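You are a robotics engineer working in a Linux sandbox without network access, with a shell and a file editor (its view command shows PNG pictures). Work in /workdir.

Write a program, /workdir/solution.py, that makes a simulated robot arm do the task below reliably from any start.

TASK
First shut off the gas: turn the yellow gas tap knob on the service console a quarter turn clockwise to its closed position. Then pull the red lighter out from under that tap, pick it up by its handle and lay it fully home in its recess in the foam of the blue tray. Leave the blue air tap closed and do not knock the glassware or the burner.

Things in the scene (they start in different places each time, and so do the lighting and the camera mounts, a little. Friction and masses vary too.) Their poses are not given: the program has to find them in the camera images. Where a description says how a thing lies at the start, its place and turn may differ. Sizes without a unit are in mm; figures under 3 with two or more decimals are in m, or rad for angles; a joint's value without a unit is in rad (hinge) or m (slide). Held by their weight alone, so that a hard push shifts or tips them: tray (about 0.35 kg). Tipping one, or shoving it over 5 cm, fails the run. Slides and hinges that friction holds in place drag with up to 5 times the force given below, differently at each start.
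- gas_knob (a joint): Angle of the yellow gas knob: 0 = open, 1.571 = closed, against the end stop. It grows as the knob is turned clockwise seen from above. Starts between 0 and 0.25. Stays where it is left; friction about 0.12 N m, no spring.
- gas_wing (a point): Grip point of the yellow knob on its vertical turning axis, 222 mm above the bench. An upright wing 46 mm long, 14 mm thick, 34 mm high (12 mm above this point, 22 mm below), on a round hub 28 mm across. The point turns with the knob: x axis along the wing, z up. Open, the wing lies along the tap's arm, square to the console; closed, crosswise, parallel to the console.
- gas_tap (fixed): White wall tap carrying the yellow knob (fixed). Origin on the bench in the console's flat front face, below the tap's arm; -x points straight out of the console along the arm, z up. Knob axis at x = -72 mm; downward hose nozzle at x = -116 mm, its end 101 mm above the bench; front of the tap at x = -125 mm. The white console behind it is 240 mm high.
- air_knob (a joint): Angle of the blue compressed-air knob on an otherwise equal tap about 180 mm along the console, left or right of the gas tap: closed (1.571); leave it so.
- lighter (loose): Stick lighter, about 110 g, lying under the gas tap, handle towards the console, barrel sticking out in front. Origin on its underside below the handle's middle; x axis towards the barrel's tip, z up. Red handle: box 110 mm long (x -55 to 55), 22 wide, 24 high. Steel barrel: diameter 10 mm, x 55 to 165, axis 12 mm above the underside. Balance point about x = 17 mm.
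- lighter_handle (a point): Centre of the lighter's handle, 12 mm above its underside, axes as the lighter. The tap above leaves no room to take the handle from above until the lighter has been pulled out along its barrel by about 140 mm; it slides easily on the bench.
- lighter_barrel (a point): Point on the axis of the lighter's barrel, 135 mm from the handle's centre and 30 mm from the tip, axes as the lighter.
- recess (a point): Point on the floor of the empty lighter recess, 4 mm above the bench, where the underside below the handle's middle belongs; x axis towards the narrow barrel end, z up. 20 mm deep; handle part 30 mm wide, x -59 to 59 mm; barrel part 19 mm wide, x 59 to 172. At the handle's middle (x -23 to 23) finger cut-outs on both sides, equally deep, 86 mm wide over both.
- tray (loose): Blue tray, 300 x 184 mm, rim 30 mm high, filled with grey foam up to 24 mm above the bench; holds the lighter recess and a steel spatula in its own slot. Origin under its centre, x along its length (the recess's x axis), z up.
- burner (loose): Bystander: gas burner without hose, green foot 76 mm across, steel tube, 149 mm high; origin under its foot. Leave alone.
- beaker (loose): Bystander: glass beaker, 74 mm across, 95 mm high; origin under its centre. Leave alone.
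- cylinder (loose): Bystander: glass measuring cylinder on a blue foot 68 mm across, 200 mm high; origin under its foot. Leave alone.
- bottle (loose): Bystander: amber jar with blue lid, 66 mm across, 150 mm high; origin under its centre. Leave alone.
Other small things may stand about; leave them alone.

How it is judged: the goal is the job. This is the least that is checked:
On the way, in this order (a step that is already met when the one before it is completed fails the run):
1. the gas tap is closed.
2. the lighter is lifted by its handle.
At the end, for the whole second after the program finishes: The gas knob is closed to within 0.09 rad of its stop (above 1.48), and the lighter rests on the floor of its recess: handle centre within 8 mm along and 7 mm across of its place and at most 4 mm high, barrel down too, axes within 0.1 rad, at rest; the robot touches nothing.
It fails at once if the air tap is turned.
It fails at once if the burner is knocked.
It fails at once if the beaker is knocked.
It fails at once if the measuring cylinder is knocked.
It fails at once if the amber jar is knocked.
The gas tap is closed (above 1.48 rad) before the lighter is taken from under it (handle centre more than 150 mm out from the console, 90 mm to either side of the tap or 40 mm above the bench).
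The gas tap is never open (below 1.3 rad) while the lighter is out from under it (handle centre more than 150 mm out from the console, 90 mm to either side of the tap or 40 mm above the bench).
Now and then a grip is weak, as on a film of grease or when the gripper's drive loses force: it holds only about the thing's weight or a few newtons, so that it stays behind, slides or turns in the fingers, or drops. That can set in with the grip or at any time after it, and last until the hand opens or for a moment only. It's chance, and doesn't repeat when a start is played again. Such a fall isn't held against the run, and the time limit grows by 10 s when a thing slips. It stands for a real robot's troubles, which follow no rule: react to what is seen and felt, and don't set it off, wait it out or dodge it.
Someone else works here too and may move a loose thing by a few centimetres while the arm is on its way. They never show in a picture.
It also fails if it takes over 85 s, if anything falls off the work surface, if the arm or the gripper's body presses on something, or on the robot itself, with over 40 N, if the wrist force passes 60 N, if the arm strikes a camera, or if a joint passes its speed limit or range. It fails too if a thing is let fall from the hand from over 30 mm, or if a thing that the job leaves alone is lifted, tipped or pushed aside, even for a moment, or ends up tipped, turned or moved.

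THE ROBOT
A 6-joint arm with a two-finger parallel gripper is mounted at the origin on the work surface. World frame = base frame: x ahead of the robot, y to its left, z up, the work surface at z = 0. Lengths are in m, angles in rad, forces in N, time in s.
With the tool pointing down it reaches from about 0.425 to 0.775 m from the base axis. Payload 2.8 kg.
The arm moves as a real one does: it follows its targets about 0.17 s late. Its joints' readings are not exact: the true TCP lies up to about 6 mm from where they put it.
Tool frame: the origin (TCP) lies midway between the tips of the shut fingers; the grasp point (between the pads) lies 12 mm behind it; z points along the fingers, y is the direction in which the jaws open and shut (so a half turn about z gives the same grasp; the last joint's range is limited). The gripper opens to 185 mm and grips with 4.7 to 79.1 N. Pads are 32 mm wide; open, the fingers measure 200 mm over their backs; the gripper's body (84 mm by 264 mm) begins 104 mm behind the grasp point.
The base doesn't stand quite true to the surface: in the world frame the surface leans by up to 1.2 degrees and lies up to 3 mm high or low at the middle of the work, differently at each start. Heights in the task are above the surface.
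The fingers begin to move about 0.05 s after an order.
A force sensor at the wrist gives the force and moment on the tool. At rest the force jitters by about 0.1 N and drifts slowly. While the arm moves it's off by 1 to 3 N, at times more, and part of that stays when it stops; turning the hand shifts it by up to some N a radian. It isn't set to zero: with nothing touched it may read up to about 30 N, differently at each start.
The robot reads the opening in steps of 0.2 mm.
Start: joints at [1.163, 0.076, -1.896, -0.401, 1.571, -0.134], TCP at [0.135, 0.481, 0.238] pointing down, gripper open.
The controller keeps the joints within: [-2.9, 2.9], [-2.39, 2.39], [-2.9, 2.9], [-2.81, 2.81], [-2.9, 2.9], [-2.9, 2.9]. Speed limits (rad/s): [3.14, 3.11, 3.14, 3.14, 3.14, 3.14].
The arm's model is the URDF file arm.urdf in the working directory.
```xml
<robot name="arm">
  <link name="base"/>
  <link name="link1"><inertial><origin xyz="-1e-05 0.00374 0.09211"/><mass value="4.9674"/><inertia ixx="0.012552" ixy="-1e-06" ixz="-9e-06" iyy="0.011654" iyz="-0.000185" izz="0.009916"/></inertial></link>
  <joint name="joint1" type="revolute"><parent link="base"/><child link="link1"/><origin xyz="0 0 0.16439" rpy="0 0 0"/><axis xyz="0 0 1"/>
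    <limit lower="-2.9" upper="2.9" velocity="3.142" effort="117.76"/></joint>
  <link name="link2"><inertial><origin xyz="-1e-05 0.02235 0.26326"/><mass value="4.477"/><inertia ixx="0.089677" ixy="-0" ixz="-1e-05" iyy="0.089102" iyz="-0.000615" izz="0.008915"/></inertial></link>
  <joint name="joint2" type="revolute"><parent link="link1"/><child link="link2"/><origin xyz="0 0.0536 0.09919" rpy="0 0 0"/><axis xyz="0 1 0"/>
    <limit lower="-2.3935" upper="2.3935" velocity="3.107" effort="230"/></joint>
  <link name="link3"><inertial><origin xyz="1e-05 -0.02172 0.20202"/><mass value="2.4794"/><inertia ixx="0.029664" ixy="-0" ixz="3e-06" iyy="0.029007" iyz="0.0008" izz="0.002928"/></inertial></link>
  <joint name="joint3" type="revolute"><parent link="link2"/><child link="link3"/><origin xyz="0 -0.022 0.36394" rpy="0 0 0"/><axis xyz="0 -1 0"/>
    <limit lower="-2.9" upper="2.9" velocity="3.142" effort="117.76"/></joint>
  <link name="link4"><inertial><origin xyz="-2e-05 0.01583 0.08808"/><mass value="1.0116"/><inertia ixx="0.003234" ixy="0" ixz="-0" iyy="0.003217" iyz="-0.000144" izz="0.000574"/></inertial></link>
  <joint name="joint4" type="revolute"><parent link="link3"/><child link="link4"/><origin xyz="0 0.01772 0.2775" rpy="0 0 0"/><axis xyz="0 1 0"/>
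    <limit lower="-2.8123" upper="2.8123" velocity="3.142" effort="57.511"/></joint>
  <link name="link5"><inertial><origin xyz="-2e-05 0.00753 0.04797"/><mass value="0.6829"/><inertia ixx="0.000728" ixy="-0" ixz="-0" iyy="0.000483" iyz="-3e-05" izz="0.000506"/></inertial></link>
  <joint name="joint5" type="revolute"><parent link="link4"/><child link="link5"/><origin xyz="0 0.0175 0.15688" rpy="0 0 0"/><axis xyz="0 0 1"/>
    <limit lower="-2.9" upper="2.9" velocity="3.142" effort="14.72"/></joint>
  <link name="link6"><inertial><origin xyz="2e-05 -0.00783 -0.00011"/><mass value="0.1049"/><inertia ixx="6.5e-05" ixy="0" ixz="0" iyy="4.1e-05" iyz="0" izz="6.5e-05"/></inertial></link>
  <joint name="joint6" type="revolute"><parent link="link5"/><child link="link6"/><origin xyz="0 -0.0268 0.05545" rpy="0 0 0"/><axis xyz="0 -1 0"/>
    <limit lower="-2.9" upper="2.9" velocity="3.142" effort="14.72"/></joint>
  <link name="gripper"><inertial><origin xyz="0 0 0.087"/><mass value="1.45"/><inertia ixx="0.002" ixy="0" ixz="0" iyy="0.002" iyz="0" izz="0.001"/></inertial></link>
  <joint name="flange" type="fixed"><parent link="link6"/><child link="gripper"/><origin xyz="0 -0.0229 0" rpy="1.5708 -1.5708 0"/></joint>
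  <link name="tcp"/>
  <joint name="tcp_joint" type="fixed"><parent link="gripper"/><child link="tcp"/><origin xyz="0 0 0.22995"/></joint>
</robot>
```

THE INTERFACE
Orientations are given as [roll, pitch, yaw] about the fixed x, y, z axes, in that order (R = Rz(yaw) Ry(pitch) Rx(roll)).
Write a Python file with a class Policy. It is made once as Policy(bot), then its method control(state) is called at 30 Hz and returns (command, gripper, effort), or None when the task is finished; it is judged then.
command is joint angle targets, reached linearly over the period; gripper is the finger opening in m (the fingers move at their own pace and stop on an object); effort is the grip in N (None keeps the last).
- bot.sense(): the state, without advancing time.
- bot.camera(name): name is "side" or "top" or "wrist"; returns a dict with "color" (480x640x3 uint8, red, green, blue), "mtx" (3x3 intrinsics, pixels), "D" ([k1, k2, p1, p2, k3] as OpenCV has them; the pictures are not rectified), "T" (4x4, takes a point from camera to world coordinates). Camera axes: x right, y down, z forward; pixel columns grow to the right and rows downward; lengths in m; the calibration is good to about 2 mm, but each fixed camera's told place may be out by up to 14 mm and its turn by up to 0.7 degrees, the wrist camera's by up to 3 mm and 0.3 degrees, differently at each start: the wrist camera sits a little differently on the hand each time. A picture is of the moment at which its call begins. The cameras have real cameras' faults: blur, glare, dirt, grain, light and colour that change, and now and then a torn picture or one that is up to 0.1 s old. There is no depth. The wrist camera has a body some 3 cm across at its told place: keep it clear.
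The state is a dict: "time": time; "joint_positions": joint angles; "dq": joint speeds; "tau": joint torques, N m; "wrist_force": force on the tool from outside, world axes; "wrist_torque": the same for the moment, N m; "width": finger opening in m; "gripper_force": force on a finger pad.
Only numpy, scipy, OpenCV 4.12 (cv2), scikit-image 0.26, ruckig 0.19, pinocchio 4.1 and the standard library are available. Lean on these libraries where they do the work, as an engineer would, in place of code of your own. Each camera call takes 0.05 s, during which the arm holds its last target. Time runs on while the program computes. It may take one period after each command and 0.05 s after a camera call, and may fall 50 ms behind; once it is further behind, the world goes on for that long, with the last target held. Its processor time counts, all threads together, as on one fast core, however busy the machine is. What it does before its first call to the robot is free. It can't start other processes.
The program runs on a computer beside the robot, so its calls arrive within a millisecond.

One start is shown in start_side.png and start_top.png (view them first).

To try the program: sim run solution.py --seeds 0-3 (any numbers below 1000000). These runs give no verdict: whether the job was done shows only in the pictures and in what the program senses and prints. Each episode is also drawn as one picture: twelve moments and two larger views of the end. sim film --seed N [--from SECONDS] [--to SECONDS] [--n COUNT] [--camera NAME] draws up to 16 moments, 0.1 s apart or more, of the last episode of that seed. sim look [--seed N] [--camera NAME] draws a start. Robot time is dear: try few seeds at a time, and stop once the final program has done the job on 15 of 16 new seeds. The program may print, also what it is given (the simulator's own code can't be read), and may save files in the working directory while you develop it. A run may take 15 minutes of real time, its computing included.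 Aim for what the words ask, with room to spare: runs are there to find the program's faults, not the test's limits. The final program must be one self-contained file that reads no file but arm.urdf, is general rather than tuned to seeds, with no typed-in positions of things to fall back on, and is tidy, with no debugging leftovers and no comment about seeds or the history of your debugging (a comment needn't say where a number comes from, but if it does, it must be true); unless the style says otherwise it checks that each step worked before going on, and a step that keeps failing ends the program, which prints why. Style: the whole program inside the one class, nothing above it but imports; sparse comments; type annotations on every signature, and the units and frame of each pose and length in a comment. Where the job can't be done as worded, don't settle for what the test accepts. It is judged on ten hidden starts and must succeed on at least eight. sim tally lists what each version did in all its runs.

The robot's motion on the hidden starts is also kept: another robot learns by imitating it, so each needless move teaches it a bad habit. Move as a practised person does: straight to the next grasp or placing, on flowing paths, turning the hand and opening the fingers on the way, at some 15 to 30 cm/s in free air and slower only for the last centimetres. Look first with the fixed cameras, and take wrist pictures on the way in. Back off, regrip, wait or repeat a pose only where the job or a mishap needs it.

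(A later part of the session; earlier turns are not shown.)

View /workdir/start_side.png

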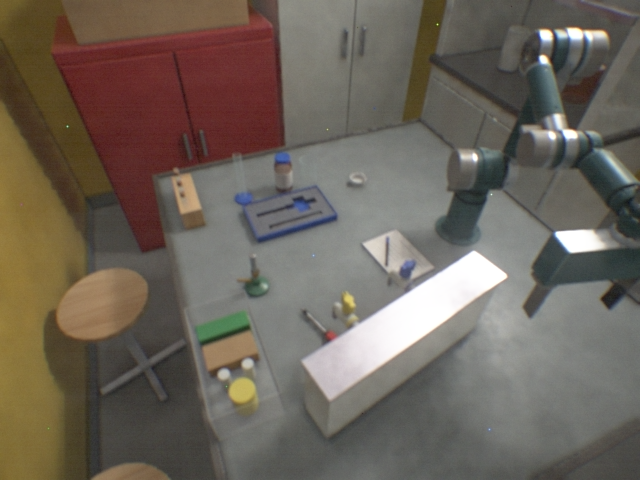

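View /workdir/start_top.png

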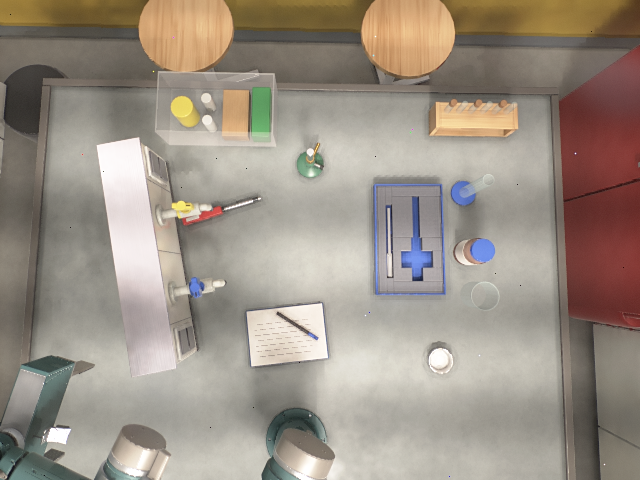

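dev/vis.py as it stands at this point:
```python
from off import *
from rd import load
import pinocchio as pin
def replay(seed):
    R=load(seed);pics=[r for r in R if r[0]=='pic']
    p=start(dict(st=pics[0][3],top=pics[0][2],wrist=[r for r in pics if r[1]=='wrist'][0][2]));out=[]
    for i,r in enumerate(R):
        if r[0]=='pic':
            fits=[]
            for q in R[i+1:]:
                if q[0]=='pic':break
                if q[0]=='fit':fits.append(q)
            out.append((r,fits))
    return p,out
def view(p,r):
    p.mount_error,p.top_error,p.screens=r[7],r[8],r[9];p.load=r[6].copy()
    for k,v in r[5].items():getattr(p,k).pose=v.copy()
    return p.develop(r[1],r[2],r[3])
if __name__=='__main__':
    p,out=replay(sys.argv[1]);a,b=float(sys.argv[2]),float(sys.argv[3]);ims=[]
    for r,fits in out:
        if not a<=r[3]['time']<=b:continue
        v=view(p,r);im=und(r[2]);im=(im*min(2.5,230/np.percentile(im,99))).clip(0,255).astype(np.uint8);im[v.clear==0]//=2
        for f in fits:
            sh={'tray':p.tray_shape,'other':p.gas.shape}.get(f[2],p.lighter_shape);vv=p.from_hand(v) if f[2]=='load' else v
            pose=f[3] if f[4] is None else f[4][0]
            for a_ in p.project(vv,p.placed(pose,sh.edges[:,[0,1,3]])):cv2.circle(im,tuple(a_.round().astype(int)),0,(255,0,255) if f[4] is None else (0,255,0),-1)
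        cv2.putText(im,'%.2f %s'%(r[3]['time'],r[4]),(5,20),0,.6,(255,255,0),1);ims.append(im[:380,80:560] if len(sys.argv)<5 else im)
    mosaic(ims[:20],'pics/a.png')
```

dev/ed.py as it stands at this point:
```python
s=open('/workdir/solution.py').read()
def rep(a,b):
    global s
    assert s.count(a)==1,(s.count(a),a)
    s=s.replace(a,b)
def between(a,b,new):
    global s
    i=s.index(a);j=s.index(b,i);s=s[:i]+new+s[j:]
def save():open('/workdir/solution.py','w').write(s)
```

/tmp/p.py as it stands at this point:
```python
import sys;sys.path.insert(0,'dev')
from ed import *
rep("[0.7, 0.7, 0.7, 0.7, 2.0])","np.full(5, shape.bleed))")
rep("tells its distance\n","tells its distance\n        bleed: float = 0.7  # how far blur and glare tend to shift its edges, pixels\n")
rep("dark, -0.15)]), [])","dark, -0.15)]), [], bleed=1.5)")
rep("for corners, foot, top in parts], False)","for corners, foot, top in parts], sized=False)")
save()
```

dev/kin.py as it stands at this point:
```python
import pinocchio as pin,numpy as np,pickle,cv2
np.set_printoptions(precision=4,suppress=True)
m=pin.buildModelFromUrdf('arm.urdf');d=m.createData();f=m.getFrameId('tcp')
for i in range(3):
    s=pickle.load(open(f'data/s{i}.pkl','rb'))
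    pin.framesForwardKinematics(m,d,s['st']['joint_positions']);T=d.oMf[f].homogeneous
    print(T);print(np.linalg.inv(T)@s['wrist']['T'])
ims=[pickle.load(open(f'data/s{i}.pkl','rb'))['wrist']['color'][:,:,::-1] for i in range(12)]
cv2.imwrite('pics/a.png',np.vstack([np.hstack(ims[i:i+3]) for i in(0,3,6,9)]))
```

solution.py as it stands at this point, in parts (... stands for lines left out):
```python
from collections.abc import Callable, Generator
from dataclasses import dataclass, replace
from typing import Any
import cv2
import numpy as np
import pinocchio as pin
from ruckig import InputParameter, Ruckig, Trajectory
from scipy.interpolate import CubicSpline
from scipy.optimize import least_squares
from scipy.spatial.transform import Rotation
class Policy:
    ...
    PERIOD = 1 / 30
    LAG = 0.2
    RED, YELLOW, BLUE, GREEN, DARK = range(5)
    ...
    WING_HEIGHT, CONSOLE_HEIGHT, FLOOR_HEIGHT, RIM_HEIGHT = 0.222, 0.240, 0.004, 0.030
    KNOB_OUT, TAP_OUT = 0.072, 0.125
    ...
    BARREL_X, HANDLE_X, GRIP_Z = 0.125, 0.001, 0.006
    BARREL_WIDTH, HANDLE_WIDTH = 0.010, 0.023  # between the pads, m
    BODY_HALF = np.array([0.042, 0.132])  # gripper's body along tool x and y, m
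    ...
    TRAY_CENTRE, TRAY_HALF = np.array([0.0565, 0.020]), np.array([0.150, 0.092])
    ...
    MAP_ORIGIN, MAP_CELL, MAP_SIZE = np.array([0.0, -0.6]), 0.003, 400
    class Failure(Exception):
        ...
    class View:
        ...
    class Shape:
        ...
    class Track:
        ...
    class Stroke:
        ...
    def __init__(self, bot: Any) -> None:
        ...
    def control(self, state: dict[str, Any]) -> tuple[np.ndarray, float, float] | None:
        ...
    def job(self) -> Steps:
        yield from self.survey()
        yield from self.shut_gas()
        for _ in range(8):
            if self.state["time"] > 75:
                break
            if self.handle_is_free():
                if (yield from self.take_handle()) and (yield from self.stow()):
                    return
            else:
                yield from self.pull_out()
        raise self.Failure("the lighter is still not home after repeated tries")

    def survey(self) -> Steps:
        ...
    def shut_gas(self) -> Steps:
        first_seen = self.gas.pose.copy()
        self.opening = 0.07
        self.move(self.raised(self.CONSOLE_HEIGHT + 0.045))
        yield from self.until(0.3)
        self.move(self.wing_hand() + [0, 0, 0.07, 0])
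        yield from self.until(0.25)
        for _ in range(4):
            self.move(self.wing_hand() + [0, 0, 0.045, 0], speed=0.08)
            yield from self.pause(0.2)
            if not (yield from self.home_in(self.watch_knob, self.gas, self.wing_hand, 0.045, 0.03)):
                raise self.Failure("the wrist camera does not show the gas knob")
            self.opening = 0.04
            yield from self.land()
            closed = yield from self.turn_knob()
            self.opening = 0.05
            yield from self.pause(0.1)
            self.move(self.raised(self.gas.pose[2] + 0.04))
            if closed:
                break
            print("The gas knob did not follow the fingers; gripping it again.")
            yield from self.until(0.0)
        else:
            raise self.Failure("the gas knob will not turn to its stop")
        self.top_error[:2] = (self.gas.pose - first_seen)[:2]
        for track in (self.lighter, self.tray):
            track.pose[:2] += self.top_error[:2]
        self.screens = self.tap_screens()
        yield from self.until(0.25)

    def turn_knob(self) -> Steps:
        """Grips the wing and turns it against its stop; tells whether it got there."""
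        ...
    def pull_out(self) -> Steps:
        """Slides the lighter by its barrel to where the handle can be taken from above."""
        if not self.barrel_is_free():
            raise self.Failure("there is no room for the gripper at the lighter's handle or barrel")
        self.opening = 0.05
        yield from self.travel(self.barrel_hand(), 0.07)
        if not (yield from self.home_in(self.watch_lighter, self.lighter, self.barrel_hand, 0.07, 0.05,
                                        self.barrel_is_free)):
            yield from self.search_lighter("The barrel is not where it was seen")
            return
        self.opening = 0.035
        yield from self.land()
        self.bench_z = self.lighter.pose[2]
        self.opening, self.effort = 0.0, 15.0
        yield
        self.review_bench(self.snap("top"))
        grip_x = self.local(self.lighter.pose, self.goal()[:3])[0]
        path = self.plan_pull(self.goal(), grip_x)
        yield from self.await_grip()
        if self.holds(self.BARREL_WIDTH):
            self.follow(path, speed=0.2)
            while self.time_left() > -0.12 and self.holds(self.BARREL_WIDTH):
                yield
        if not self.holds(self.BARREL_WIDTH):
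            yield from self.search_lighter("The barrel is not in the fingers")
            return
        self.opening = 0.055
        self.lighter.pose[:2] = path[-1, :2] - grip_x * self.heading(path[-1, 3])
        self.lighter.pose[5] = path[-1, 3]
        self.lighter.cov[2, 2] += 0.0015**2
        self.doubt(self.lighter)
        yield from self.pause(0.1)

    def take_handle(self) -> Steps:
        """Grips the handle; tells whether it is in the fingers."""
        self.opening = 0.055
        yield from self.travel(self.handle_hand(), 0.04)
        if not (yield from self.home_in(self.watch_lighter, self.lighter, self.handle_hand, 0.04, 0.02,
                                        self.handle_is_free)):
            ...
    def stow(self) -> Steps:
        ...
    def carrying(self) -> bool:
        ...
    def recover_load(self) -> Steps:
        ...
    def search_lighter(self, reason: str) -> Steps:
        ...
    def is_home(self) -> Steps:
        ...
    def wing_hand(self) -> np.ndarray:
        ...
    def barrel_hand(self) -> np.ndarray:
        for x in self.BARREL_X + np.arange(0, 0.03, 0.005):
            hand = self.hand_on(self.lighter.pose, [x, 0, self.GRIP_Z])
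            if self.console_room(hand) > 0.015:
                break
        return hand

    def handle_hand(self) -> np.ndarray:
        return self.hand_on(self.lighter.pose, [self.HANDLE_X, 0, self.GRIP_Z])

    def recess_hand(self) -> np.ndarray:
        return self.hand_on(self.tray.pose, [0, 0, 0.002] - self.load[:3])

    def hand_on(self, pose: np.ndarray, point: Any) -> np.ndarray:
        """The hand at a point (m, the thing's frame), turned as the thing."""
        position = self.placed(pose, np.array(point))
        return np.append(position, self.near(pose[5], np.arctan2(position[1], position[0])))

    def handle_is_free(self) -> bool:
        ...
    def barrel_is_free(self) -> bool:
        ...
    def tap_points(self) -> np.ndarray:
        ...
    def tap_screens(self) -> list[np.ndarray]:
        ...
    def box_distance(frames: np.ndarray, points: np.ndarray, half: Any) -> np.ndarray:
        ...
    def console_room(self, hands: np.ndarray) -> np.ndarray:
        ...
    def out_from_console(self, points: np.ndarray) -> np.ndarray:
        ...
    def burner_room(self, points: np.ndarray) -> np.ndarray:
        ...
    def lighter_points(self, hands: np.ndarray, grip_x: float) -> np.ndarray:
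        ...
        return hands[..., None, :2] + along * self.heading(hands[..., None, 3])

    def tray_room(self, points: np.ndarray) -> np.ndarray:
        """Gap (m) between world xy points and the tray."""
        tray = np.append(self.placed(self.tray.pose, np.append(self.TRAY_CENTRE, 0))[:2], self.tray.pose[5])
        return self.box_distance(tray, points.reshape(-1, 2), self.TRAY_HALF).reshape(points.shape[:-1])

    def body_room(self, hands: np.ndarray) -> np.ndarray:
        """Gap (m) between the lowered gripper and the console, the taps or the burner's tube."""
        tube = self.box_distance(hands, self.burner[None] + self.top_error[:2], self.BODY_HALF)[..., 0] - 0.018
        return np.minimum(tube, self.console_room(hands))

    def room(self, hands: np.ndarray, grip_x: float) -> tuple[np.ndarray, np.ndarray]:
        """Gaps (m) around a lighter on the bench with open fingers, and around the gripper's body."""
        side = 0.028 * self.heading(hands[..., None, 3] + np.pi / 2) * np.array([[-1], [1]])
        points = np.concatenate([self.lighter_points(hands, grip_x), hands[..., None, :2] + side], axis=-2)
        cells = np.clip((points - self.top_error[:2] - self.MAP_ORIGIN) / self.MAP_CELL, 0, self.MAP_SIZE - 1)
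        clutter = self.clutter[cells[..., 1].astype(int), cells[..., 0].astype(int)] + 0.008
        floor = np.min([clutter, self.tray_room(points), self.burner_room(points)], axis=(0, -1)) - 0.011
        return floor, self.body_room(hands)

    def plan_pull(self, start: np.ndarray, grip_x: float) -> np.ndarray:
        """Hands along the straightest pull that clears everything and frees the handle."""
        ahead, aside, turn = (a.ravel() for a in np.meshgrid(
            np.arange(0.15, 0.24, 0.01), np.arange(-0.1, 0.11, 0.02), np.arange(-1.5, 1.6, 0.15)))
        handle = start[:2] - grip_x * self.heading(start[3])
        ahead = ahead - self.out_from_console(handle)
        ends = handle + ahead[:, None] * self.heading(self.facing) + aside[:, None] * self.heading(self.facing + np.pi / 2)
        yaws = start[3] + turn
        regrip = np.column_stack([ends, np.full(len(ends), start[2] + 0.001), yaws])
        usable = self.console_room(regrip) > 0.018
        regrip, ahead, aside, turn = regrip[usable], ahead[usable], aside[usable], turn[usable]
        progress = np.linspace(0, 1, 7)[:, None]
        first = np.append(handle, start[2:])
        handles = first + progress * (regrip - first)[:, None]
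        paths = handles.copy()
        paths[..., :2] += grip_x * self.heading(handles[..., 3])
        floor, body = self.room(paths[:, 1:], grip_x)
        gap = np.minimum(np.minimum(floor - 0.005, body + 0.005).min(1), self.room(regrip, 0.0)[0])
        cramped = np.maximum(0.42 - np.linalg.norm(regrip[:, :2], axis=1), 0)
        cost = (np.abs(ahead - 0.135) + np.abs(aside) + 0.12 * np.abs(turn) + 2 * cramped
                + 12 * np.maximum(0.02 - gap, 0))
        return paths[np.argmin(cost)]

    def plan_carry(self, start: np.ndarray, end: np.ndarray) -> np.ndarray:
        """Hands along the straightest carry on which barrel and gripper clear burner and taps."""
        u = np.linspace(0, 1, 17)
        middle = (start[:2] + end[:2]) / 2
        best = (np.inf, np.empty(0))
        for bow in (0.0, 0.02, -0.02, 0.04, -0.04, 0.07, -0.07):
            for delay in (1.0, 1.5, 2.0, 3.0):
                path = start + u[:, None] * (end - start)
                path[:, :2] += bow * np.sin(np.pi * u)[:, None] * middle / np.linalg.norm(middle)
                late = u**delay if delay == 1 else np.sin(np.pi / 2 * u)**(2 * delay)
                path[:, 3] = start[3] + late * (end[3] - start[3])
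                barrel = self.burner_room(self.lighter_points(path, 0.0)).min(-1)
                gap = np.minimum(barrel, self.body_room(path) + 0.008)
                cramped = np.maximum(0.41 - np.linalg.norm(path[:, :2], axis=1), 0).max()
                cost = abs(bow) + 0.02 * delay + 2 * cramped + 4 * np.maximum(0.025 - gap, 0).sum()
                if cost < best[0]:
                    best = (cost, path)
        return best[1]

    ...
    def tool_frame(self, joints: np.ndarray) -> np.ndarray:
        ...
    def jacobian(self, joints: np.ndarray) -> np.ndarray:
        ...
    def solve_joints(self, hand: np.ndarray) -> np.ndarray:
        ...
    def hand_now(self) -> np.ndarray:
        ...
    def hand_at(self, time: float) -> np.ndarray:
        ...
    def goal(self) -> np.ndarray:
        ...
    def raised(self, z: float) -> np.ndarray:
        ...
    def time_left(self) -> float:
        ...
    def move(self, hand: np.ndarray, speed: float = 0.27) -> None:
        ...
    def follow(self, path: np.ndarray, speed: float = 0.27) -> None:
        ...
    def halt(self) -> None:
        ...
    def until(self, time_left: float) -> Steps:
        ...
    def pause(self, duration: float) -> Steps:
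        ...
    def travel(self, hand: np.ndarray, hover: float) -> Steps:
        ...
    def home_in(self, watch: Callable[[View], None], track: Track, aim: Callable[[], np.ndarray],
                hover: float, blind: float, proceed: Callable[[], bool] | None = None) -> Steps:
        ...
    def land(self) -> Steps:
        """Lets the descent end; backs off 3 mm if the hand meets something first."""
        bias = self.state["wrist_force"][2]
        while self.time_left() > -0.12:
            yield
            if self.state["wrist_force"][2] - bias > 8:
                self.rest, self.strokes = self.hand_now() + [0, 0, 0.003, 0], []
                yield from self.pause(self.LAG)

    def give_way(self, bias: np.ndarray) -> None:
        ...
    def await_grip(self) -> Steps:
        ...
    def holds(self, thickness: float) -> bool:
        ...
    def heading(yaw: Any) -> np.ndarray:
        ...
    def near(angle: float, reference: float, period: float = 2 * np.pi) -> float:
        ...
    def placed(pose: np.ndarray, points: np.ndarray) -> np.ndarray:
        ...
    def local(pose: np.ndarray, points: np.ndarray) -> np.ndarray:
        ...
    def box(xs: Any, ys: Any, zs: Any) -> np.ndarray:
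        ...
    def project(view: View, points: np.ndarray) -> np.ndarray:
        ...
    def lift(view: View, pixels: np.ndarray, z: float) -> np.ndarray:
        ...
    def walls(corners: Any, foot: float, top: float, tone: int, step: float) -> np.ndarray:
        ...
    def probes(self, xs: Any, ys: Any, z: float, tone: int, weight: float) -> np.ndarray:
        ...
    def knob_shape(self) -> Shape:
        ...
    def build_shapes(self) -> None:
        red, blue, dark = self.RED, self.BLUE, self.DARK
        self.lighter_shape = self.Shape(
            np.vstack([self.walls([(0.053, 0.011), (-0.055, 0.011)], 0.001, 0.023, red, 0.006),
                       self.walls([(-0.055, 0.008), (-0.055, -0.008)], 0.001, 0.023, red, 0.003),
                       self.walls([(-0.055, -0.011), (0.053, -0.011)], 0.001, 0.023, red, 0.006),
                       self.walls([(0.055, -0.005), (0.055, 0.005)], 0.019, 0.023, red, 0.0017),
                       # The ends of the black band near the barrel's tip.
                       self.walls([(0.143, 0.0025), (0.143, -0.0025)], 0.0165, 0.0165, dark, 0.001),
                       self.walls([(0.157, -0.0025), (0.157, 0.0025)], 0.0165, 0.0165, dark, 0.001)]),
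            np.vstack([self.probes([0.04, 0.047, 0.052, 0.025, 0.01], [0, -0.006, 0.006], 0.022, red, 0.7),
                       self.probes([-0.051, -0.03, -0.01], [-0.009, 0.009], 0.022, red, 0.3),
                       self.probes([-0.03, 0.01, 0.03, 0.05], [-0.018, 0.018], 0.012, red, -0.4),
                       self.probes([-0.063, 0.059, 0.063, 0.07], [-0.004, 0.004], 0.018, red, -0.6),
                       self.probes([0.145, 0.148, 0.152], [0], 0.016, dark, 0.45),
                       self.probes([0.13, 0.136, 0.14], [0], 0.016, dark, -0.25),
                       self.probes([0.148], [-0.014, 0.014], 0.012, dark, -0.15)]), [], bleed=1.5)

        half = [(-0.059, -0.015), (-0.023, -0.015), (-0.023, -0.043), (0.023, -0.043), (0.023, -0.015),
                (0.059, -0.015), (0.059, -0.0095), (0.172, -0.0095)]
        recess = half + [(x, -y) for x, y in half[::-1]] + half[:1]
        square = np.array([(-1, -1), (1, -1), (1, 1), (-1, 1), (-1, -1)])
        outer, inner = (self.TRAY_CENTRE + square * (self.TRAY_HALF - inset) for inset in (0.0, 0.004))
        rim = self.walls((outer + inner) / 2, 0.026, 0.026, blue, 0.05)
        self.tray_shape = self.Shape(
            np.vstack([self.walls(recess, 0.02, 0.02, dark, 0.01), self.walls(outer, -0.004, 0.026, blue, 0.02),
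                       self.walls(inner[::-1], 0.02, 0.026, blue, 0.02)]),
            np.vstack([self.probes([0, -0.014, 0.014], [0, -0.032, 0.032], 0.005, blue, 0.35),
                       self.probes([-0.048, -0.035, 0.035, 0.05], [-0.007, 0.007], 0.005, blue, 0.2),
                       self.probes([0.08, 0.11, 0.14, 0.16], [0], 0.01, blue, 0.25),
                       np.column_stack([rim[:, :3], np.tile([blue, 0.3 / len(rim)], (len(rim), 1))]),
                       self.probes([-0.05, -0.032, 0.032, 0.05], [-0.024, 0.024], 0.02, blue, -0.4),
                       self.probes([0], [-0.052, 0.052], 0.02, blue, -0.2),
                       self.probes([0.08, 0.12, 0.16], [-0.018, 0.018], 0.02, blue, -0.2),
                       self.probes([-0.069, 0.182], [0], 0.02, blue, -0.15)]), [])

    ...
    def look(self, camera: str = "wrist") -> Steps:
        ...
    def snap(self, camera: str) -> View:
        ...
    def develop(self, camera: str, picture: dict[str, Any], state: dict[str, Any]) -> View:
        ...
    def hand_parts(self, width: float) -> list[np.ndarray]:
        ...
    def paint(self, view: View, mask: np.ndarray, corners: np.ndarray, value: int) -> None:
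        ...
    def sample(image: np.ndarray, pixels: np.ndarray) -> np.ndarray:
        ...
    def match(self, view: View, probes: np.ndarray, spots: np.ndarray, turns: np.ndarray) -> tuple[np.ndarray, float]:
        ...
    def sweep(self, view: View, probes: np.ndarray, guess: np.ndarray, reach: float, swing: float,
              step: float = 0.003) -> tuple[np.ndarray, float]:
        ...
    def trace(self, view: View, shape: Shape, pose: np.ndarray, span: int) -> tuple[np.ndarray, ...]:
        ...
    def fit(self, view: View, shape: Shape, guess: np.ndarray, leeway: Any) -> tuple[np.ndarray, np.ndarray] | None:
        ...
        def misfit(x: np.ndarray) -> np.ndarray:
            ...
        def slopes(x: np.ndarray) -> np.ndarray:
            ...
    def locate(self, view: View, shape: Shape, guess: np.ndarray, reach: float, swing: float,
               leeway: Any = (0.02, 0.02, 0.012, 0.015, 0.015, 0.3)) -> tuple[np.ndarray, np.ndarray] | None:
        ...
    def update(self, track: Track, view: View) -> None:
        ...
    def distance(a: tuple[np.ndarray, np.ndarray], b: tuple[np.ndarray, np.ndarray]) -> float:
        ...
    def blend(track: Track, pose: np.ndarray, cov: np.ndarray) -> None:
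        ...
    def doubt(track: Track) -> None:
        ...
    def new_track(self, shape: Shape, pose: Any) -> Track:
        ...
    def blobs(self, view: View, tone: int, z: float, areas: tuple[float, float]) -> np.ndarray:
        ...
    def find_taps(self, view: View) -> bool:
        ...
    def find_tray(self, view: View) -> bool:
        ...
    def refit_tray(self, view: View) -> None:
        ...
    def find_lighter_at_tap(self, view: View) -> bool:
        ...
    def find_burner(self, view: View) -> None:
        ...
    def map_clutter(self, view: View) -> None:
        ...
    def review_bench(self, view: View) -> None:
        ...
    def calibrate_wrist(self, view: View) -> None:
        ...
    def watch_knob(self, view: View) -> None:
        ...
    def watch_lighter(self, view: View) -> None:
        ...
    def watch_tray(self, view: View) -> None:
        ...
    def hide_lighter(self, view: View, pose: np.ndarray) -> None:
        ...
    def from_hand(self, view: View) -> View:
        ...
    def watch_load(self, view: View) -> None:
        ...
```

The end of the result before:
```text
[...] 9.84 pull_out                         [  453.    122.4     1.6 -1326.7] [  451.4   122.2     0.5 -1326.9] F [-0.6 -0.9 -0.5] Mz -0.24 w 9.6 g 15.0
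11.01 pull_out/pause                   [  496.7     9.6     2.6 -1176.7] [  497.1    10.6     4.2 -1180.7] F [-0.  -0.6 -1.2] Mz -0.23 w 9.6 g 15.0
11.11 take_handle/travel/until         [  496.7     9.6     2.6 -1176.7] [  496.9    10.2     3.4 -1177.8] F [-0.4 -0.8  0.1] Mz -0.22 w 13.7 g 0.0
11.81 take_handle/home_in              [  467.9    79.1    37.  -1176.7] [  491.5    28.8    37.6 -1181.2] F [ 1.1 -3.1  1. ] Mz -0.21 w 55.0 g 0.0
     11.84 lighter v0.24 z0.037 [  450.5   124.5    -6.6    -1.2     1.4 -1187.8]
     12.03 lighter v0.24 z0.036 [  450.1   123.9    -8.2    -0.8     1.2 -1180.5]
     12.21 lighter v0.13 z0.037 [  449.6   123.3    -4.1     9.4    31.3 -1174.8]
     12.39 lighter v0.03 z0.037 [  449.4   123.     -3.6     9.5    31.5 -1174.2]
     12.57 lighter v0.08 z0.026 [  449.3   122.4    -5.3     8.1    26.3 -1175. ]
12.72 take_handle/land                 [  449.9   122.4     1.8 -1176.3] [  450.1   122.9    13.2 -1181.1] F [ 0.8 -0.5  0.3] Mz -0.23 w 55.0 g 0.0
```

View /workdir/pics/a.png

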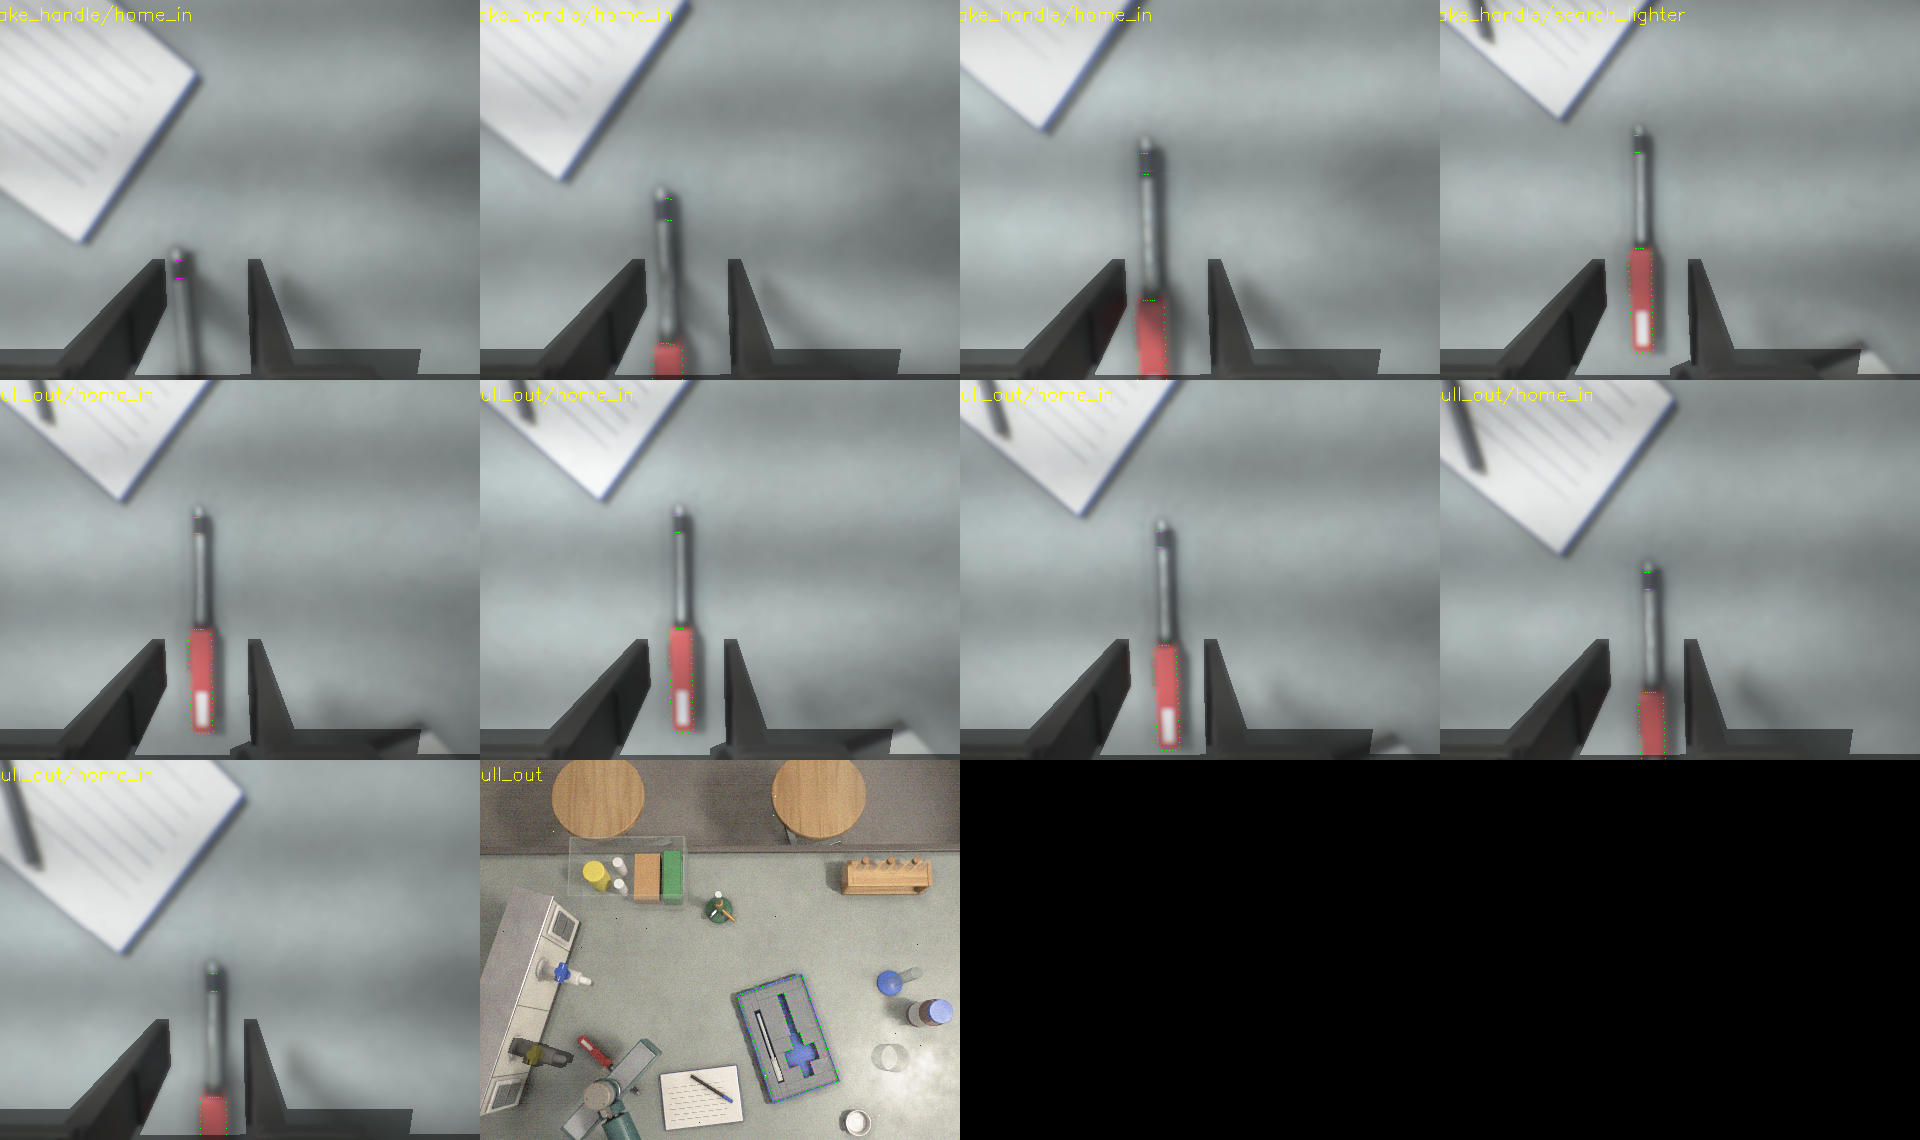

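```bash
cd /workdir; cat > dev/st.py <<'E'
from vis import *
np.set_printoptions(precision=1)
seeds=sys.argv[1:];D={}
for s in seeds:
    p,out=replay(s)
    B=[r for r,f in out if r[1]=='wrist' and r[4].startswith('pull_out') and r[3]['time']<10]
    H=[r for r,f in out if r[1]=='wrist' and r[4].startswith('take_handle') and r[3]['time']<14][-2:]
    D[s]=(p,[(view(p,r),r[5]['lighter']) for r in B[-5:]],[(view(p,r),r[5]['lighter']) for r in H])
E0=p.lighter_shape.edges.copy()
for db,foot in((0,.019),(-.001,.019),(-.002,.019),(-.001,.023)):
  print('band',db,'foot',foot);rows=[]
  for s,(p,B,H) in D.items():
    e=E0.copy();e[e[:,10]==4,0]+=db;e[(e[:,10]==0)&(e[:,0]>.0549),2]=foot;p.lighter_shape.edges=e
    def f(L):
        o=[]
        for v,g in L:
            g=g.copy();g[3:5]=0;r=p.locate(v,p.lighter_shape,g,.03,.2)
            if r is not None:o.append(r[0]*1e3)
        return np.array(o)
    b,h=f(B),f(H);rows.append((np.median(b[:,2])-h[:,2].mean(),h[:,4].mean()))
    print('  ',s,'bar',b[:,2],'handle z',h[:,2],'pitch',h[:,4],'diff %.1f'%rows[-1][0])
  print(np.mean(rows,0),np.std(rows,0))
p.joints=np.array([.5,.5,-2.,-1.,1.57,0])
for z in(0,.06,.25):
  for r in(.5,.46,.44,.42,.4,.39,.38,.37):
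    for _ in range(60):p.joints=p.solve_joints(np.array([r,0,z,0]))
    if r<.45:print(z,r,(p.joints*1e3).round())
E
python dev/st.py 5 6 7 8 9 10 11 12 13 14 15 17
```

```text
band 0 foot 0.019
   5 bar [  3.1   1.7   1.2 -16.5   4.7] handle z [0.8 0.9] pitch [20.8 30.9] diff 0.9
   6 bar [ 9.6  3.4 -5.8  9.  -0.4] handle z [0.2 1.1] pitch [24.2 25.4] diff 2.7
   7 bar [ 1.7  1.2 -8.4 -0.1  1.4] handle z [ 0.1 -0.2] pitch [17.7 13.9] diff 1.2
   8 bar [-6.  -5.1 -5.9 -5.2 -4.4] handle z [-4.9 -4.8] pitch [-2.3  1.9] diff -0.4
   9 bar [-6.1 -5.1 -1.2 -4.3 -1.6] handle z [-3.7 -4.8] pitch [-10.3  -4.7] diff -0.0
   10 bar [7.8 6.2 6.6 5.2 6.6] handle z [1.2 1.1] pitch [17.8 18. ] diff 5.5
   11 bar [-11.2 -10.4 -12.3  -9.9 -14.6] handle z [-8.3 -9.4] pitch [6.2 1.9] diff -2.4
   12 bar [-12.6 -12.4 -13.2 -13.2 -21.4] handle z [-6.  -5.6] pitch [15.3 14.7] diff -7.4
   13 bar [ 2.4  4.4 -5.   2.8  3.3] handle z [-1.2 -0.8] pitch [ 3.4 12.2] diff 3.8
   14 bar [ -6.4  -6.2  -8.5 -17.4  -7.2] handle z [-4.8 -5.4] pitch [ 6.3 -4.4] diff -2.1
   15 bar [ -6.6  -5.4  -5.  -10.8  -7.1] handle z [-3.7 -5.4] pitch [29.7 24.1] diff -2.0
   17 bar [ 7.8  7.5 -2.4  8.3  8.7] handle z [2.6 2.3] pitch [26.3 21.8] diff 5.3
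[ 0.4 12.9] [ 3.5 11.2]
band -0.001 foot 0.019
   5 bar [  7.1   5.3   4.4 -13.6   7.2] handle z [2.1 2. ] pitch [14.2 24.3] diff 3.2
   6 bar [12.9  6.6 -2.9 11.2  1.9] handle z [0.9 1.9] pitch [21.8 20.5] diff 5.2
   7 bar [ 5.7  4.8 -5.1  2.7  3.8] handle z [1.3 0.9] pitch [10.3  6.9] diff 2.7
   8 bar [-2.  -1.5 -2.7 -2.3 -2. ] handle z [-3.7 -3.7] pitch [-9.1 -5.6] diff 1.6
   9 bar [-3.  -2.4  1.9 -1.4  0.8] handle z [-2.5 -3.6] pitch [-17.3 -11.4] diff 1.6
   10 bar [11.6  9.3  9.3  7.5  8.8] handle z [2.4 2.2] pitch [11.4 10.9] diff 7.0
   11 bar [ -7.5  -6.6  -9.1  -7.2 -12.2] handle z [-7.  -8.2] pitch [-0.3 -5.3] diff 0.2
   12 bar [ -8.6  -8.6 -10.  -10.3 -18.9] handle z [-4.8 -4.6] pitch [8.  7.8] diff -5.2
   13 bar [ 6.2  8.1 -1.7  5.6  5.7] handle z [-0.   0.3] pitch [-3.5  5.2] diff 5.6
   14 bar [ -2.5  -2.1  -5.2 -14.4  -4.8] handle z [-3.6 -4.2] pitch [ -0.7 -11.7] diff -0.9
   15 bar [-2.8 -2.1 -2.1 -8.2 -4.8] handle z [-2.6 -4.4] pitch [22.5 16.5] diff 0.6
   17 bar [11.8 10.4  1.1 11.1 11.1] handle z [3.8 3.4] pitch [19.3 15.3] diff 7.5
[2.4 6.3] [ 3.5 11.5]
band -0.002 foot 0.019
   5 bar [ 11.    9.    7.6 -10.6   9.5] handle z [3.3 3.1] pitch [ 7.8 17. ] diff 5.8
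   6 bar [16.4  9.7 -0.  13.6  4.1] handle z [2. 3.] pitch [17.  14.5] diff 7.2
   7 bar [ 9.6  8.5 -1.8  5.7  6.3] handle z [2.5 2. ] pitch [ 3.2 -0.1] diff 4.0
   8 bar [2.  2.1 0.5 0.3 0.3] handle z [-2.5 -2.5] pitch [-16.2 -12.8] diff 3.1
   9 bar [-0.5  0.3  5.1  1.3  3.3] handle z [-1.2 -2.5] pitch [-24.5 -18.4] diff 3.1
   10 bar [15.2 12.4 11.9 10.  11. ] handle z [3.6 3.3] pitch [4.  4.1] diff 8.5
   11 bar [-3.6 -3.  -5.7 -4.5 -9.6] handle z [-5.8 -7.1] pitch [ -7.4 -12.2] diff 2.0
   12 bar [ -4.5  -4.9  -6.6  -7.4 -16.5] handle z [-3.7 -3.5] pitch [0.5 0.9] diff -3.0
   13 bar [10.1 11.8  1.6  8.5  8.2] handle z [1.2 1.5] pitch [-10.9  -2.1] diff 7.1
   14 bar [  1.7   1.1  -1.7 -11.5  -2.2] handle z [-2.4 -3.1] pitch [ -7.9 -19.1] diff 1.1
   15 bar [ 0.7  1.1  0.8 -5.7 -2.4] handle z [-1.4 -3.3] pitch [15.1  9. ] diff 3.1
   17 bar [15.7 13.6  4.4 13.8 13.6] handle z [5.  4.5] pitch [11.5  7.7] diff 8.9
[ 4.2 -0.8] [ 3.3 11.7]
band -0.001 foot 0.023
   5 bar [  2.2   0.2  -1.1 -19.2   1.8] handle z [2.1 2.1] pitch [21.1 30.4] diff -1.9
   6 bar [ 7.9  1.1 -8.3  5.8 -3.7] handle z [1.1 1.9] pitch [24.6 26.9] diff -0.5
   7 bar [  0.8  -0.5 -10.3  -2.6  -1.5] handle z [1.3 1. ] pitch [18.  13.9] diff -2.6
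   8 bar [-6.8 -6.8 -8.2 -8.1 -7.2] handle z [-3.7 -3.6] pitch [-1.3  2.8] diff -3.6
   9 bar [-6.4 -4.7 -3.5 -7.1 -4.8] handle z [-2.5 -3.7] pitch [-8.9 -4. ] diff -1.7
   10 bar [6.  3.8 3.8 1.9 3.1] handle z [2.4 2.2] pitch [19.  18.2] diff 1.4
   11 bar [-12.2 -12.1 -14.7 -12.8 -17.5] handle z [-7.1 -8.2] pitch [7.  2.8] diff -5.1
   12 bar [-12.8 -13.5 -15.1 -15.9 -24.3] handle z [-4.7 -4.5] pitch [15.1 14.4] diff -10.5
   13 bar [ 1.6  2.7 -7.1  0.1  0.4] handle z [-0.   0.4] pitch [ 3.6 12.2] diff 0.2
   14 bar [ -7.3  -7.6 -10.6 -19.9 -10.3] handle z [-3.6 -4.3] pitch [ 6.5 -4.1] diff -6.4
   15 bar [ -8.3  -7.6  -7.7 -14.   -9.9] handle z [-2.5 -4.3] pitch [29.  22.9] diff -4.9
   17 bar [ 7.1  7.2 -4.5  5.7  5.4] handle z [3.8 3.5] pitch [25.8 21.5] diff 2.1
[-2.8 13.2] [ 3.4 10.8]
0 0.44 [ -152.   633. -2482. -1544.  1571.  -152.]
0 0.42 [ -160.   634. -2555. -1618.  1571.  -160.]
0 0.4 [ -168.   643. -2629. -1702.  1571.  -168.]
0 0.39 [ -172.   652. -2667. -1748.  1571.  -172.]
0 0.38 [ -177.   665. -2705. -1799.  1571.  -177.]
0 0.37 [ -182.   683. -2744. -1856.  1571.  -182.]
0.06 0.44 [ -152.   374. -2439. -1242.  1571.  -152.]
0.06 0.42 [ -160.   347. -2508. -1284.  1571.  -160.]
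0.06 0.4 [ -168.   321. -2576. -1326.  1571.  -168.]
0.06 0.39 [ -172.   309. -2610. -1348.  1571.  -172.]
0.06 0.38 [ -177.   297. -2644. -1370.  1571.  -177.]
0.06 0.37 [ -182.   286. -2678. -1393.  1571.  -182.]
0.25 0.44 [ -152.  -104. -2028.  -353.  1571.  -152.]
0.25 0.42 [ -160.  -163. -2076.  -342.  1571.  -160.]
0.25 0.4 [ -168.  -224. -2120.  -326.  1571.  -168.]
0.25 0.39 [ -172.  -255. -2141.  -315.  1571.  -172.]
0.25 0.38 [ -177.  -287. -2162.  -304.  1571.  -177.]
0.25 0.37 [ -182.  -319. -2181.  -290.  1571.  -182.]
```

```bash
cd /workdir; cat > /tmp/p.py <<'E'
import sys;sys.path.insert(0,'dev')
from ed import *
between("    def body_room(","    def room(",'''    def body_room(self, hands: np.ndarray) -> np.ndarray:
        """Gap (m) between the lowered gripper and the console, the burner's tube or the arm's limits."""
        tube = self.box_distance(hands, self.burner[None] + self.top_error[:2], self.BODY_HALF)[..., 0] - 0.018
        radius = np.linalg.norm(hands[..., :2], axis=-1)
        wrist = 0.2 * (2.87 - np.abs(hands[..., 3] - self.base_yaw(hands)))
        return np.min([tube, self.console_room(hands), radius - 0.385, 0.79 - radius, wrist], axis=0)

    @staticmethod
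    def base_yaw(points: np.ndarray) -> np.ndarray:
        """First joint's angle with the TCP over world points (m); the wrist sits 67 mm to its left."""
        return np.arctan2(points[..., 1], points[..., 0]) - 0.067 / np.linalg.norm(points[..., :2], axis=-1)

''')
rep("np.arctan2(position[1], position[0])))","self.base_yaw(position)))")
rep("np.arange(0.15, 0.24, 0.01), np.arange(-0.1, 0.11, 0.02), np.arange(-1.5, 1.6, 0.15)","np.arange(0.16, 0.24, 0.012), np.arange(-0.14, 0.15, 0.02), np.arange(-1.5, 1.6, 0.15)")
rep("usable = self.console_room(regrip) > 0.018","usable = self.body_room(regrip) > 0.018")
rep("        regrip, ahead, aside, turn = regrip[usable]","        if not usable.any():\n            raise self.Failure(\"there is no free place to pull the lighter to\")\n        regrip, ahead, aside, turn = regrip[usable]")
rep("cramped = np.maximum(0.42 - np.linalg.norm(regrip[:, :2], axis=1), 0)","cramped = np.maximum(0.425 - np.linalg.norm(paths[:, -1, :2], axis=1), 0)")
rep("        return paths[np.argmin(cost)]","        return paths[np.argmin(cost + (body.min(1) < 0.003))]")
rep('''                cramped = np.maximum(0.41 - np.linalg.norm(path[:, :2], axis=1), 0).max()
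                cost = abs(bow) + 0.02 * delay + 2 * cramped + 4 *''','''                cost = abs(bow) + 0.02 * delay + 4 *''')
rep('''            self.opening = 0.05
            yield from self.pause(0.1)
            self.move(self.raised(self.gas.pose[2] + 0.04))
''','''            self.opening = 0.05
            yield
            overhead = self.snap("wrist")
            self.move(self.raised(self.gas.pose[2] + 0.04))
''')
rep('''        self.screens = self.tap_screens()
''','''        self.screens = self.tap_screens()
        for part in self.screens:
            self.paint(overhead, overhead.clear, part, 0)
        self.watch_lighter(overhead)
''')
rep("(0.143, 0.0025), (0.143, -0.0025)","(0.1425, 0.0025), (0.1425, -0.0025)");rep("(0.157, -0.0025), (0.157, 0.0025)","(0.1565, -0.0025), (0.1565, 0.0025)")
rep('''        if not (yield from self.home_in(self.watch_lighter, self.lighter, self.barrel_hand, 0.07, 0.05,
                                        self.barrel_is_free)):''','''        if not (yield from self.home_in(self.watch_lighter, self.lighter, self.above_barrel, 0.065, 0.05,
                                        self.barrel_is_free)):''')
rep('''        self.opening = 0.035
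        yield from self.land()
''','''        self.opening = 0.035
        yield from self.until(0.3)
        self.move(self.barrel_hand(), speed=0.009)
        yield from self.land()
''')
rep("    def handle_hand(",'''    def above_barrel(self) -> np.ndarray:
        """Where the descent slows to a creep, since the fingertips end just above the bench."""
        return self.barrel_hand() + [0, 0, 0.005, 0]

    def handle_hand(''')
rep("self.state[\"wrist_force\"][2] - bias > 8","self.state[\"wrist_force\"][2] - bias > 5")
save()
E
python /tmp/p.py; cat > dev/pl.py <<'E'
from vis import *
ims=[]
for s in sys.argv[1:]:
    p,out=replay(s);r=out[0][0];v=view(p,r)
    h=p.barrel_hand();gx=p.local(p.lighter.pose,h[:3])[0];t=time.time();path=p.plan_pull(h,gx);t=time.time()-t
    e=path[-1].copy();e[:2]-=gx*p.heading(e[3]);car=p.plan_carry(e,p.recess_hand());fl,bo=p.room(path[1:],gx)
    print(s,round(t,3),'gx',round(gx,3),'free',p.body_room(h).round(3),'turn',round(e[3]-h[3],2),'gaps',fl.min().round(3),bo.min().round(3),'r',np.hypot(*e[:2]).round(3),np.hypot(*path[-1,:2]).round(3),np.hypot(*car[:,:2].T).min().round(3))
    im=r[2]['color'].copy()
    def P(xy,z=0):return tuple(p.project(v,np.append(xy,z)).round().astype(int))
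    for c in np.argwhere(p.clutter==0)[::3]:cv2.circle(im,P(p.MAP_ORIGIN+c[::-1]*p.MAP_CELL),0,(255,0,255))
    for hs,g,col in((car[::2],0,(255,128,0)),(path[[0,3,-1]],gx,(0,255,0))):
        for pts in p.lighter_points(hs,g):cv2.line(im,P(pts[0]),P(pts[-1]),col)
    cv2.circle(im,P(p.burner),22,(255,0,0));ims.append(im[60:400,60:560])
mosaic(ims,'pics/a.png')
E
python dev/pl.py 6 7 8 10 11 12 13 14 15 16 17 5
```

View /workdir/pics/a.png

```text
6 0.034 gx 0.125 free 0.029 turn 0.75 gaps 0.025 0.031 r 0.535 0.637 0.517
7 0.015 gx 0.125 free 0.027 turn -0.0 gaps 0.073 0.05 r 0.48 0.478 0.44
8 0.042 gx 0.125 free 0.037 turn 0.6 gaps 0.025 0.059 r 0.604 0.671 0.572
10 0.024 gx 0.125 free 0.028 turn 0.3 gaps 0.041 0.044 r 0.439 0.432 0.424
11 0.042 gx 0.125 free 0.035 turn 0.15 gaps 0.065 0.047 r 0.484 0.432 0.444
12 0.018 gx 0.125 free 0.033 turn -0.0 gaps 0.051 0.055 r 0.493 0.447 0.452
13 0.024 gx 0.125 free 0.032 turn -0.0 gaps 0.154 0.053 r 0.637 0.63 0.574
14 0.039 gx 0.125 free 0.033 turn -0.0 gaps 0.078 0.022 r 0.59 0.595 0.573
15 0.016 gx 0.125 free 0.029 turn 0.3 gaps 0.032 0.05 r 0.468 0.514 0.464
16 0.021 gx 0.125 free 0.03 turn 0.6 gaps 0.045 0.037 r 0.443 0.43 0.407
17 0.025 gx 0.125 free 0.032 turn -0.0 gaps 0.068 0.054 r 0.462 0.439 0.461
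5 0.042 gx 0.125 free 0.029 turn -0.0 gaps 0.075 0.017 r 0.607 0.616 0.52
```

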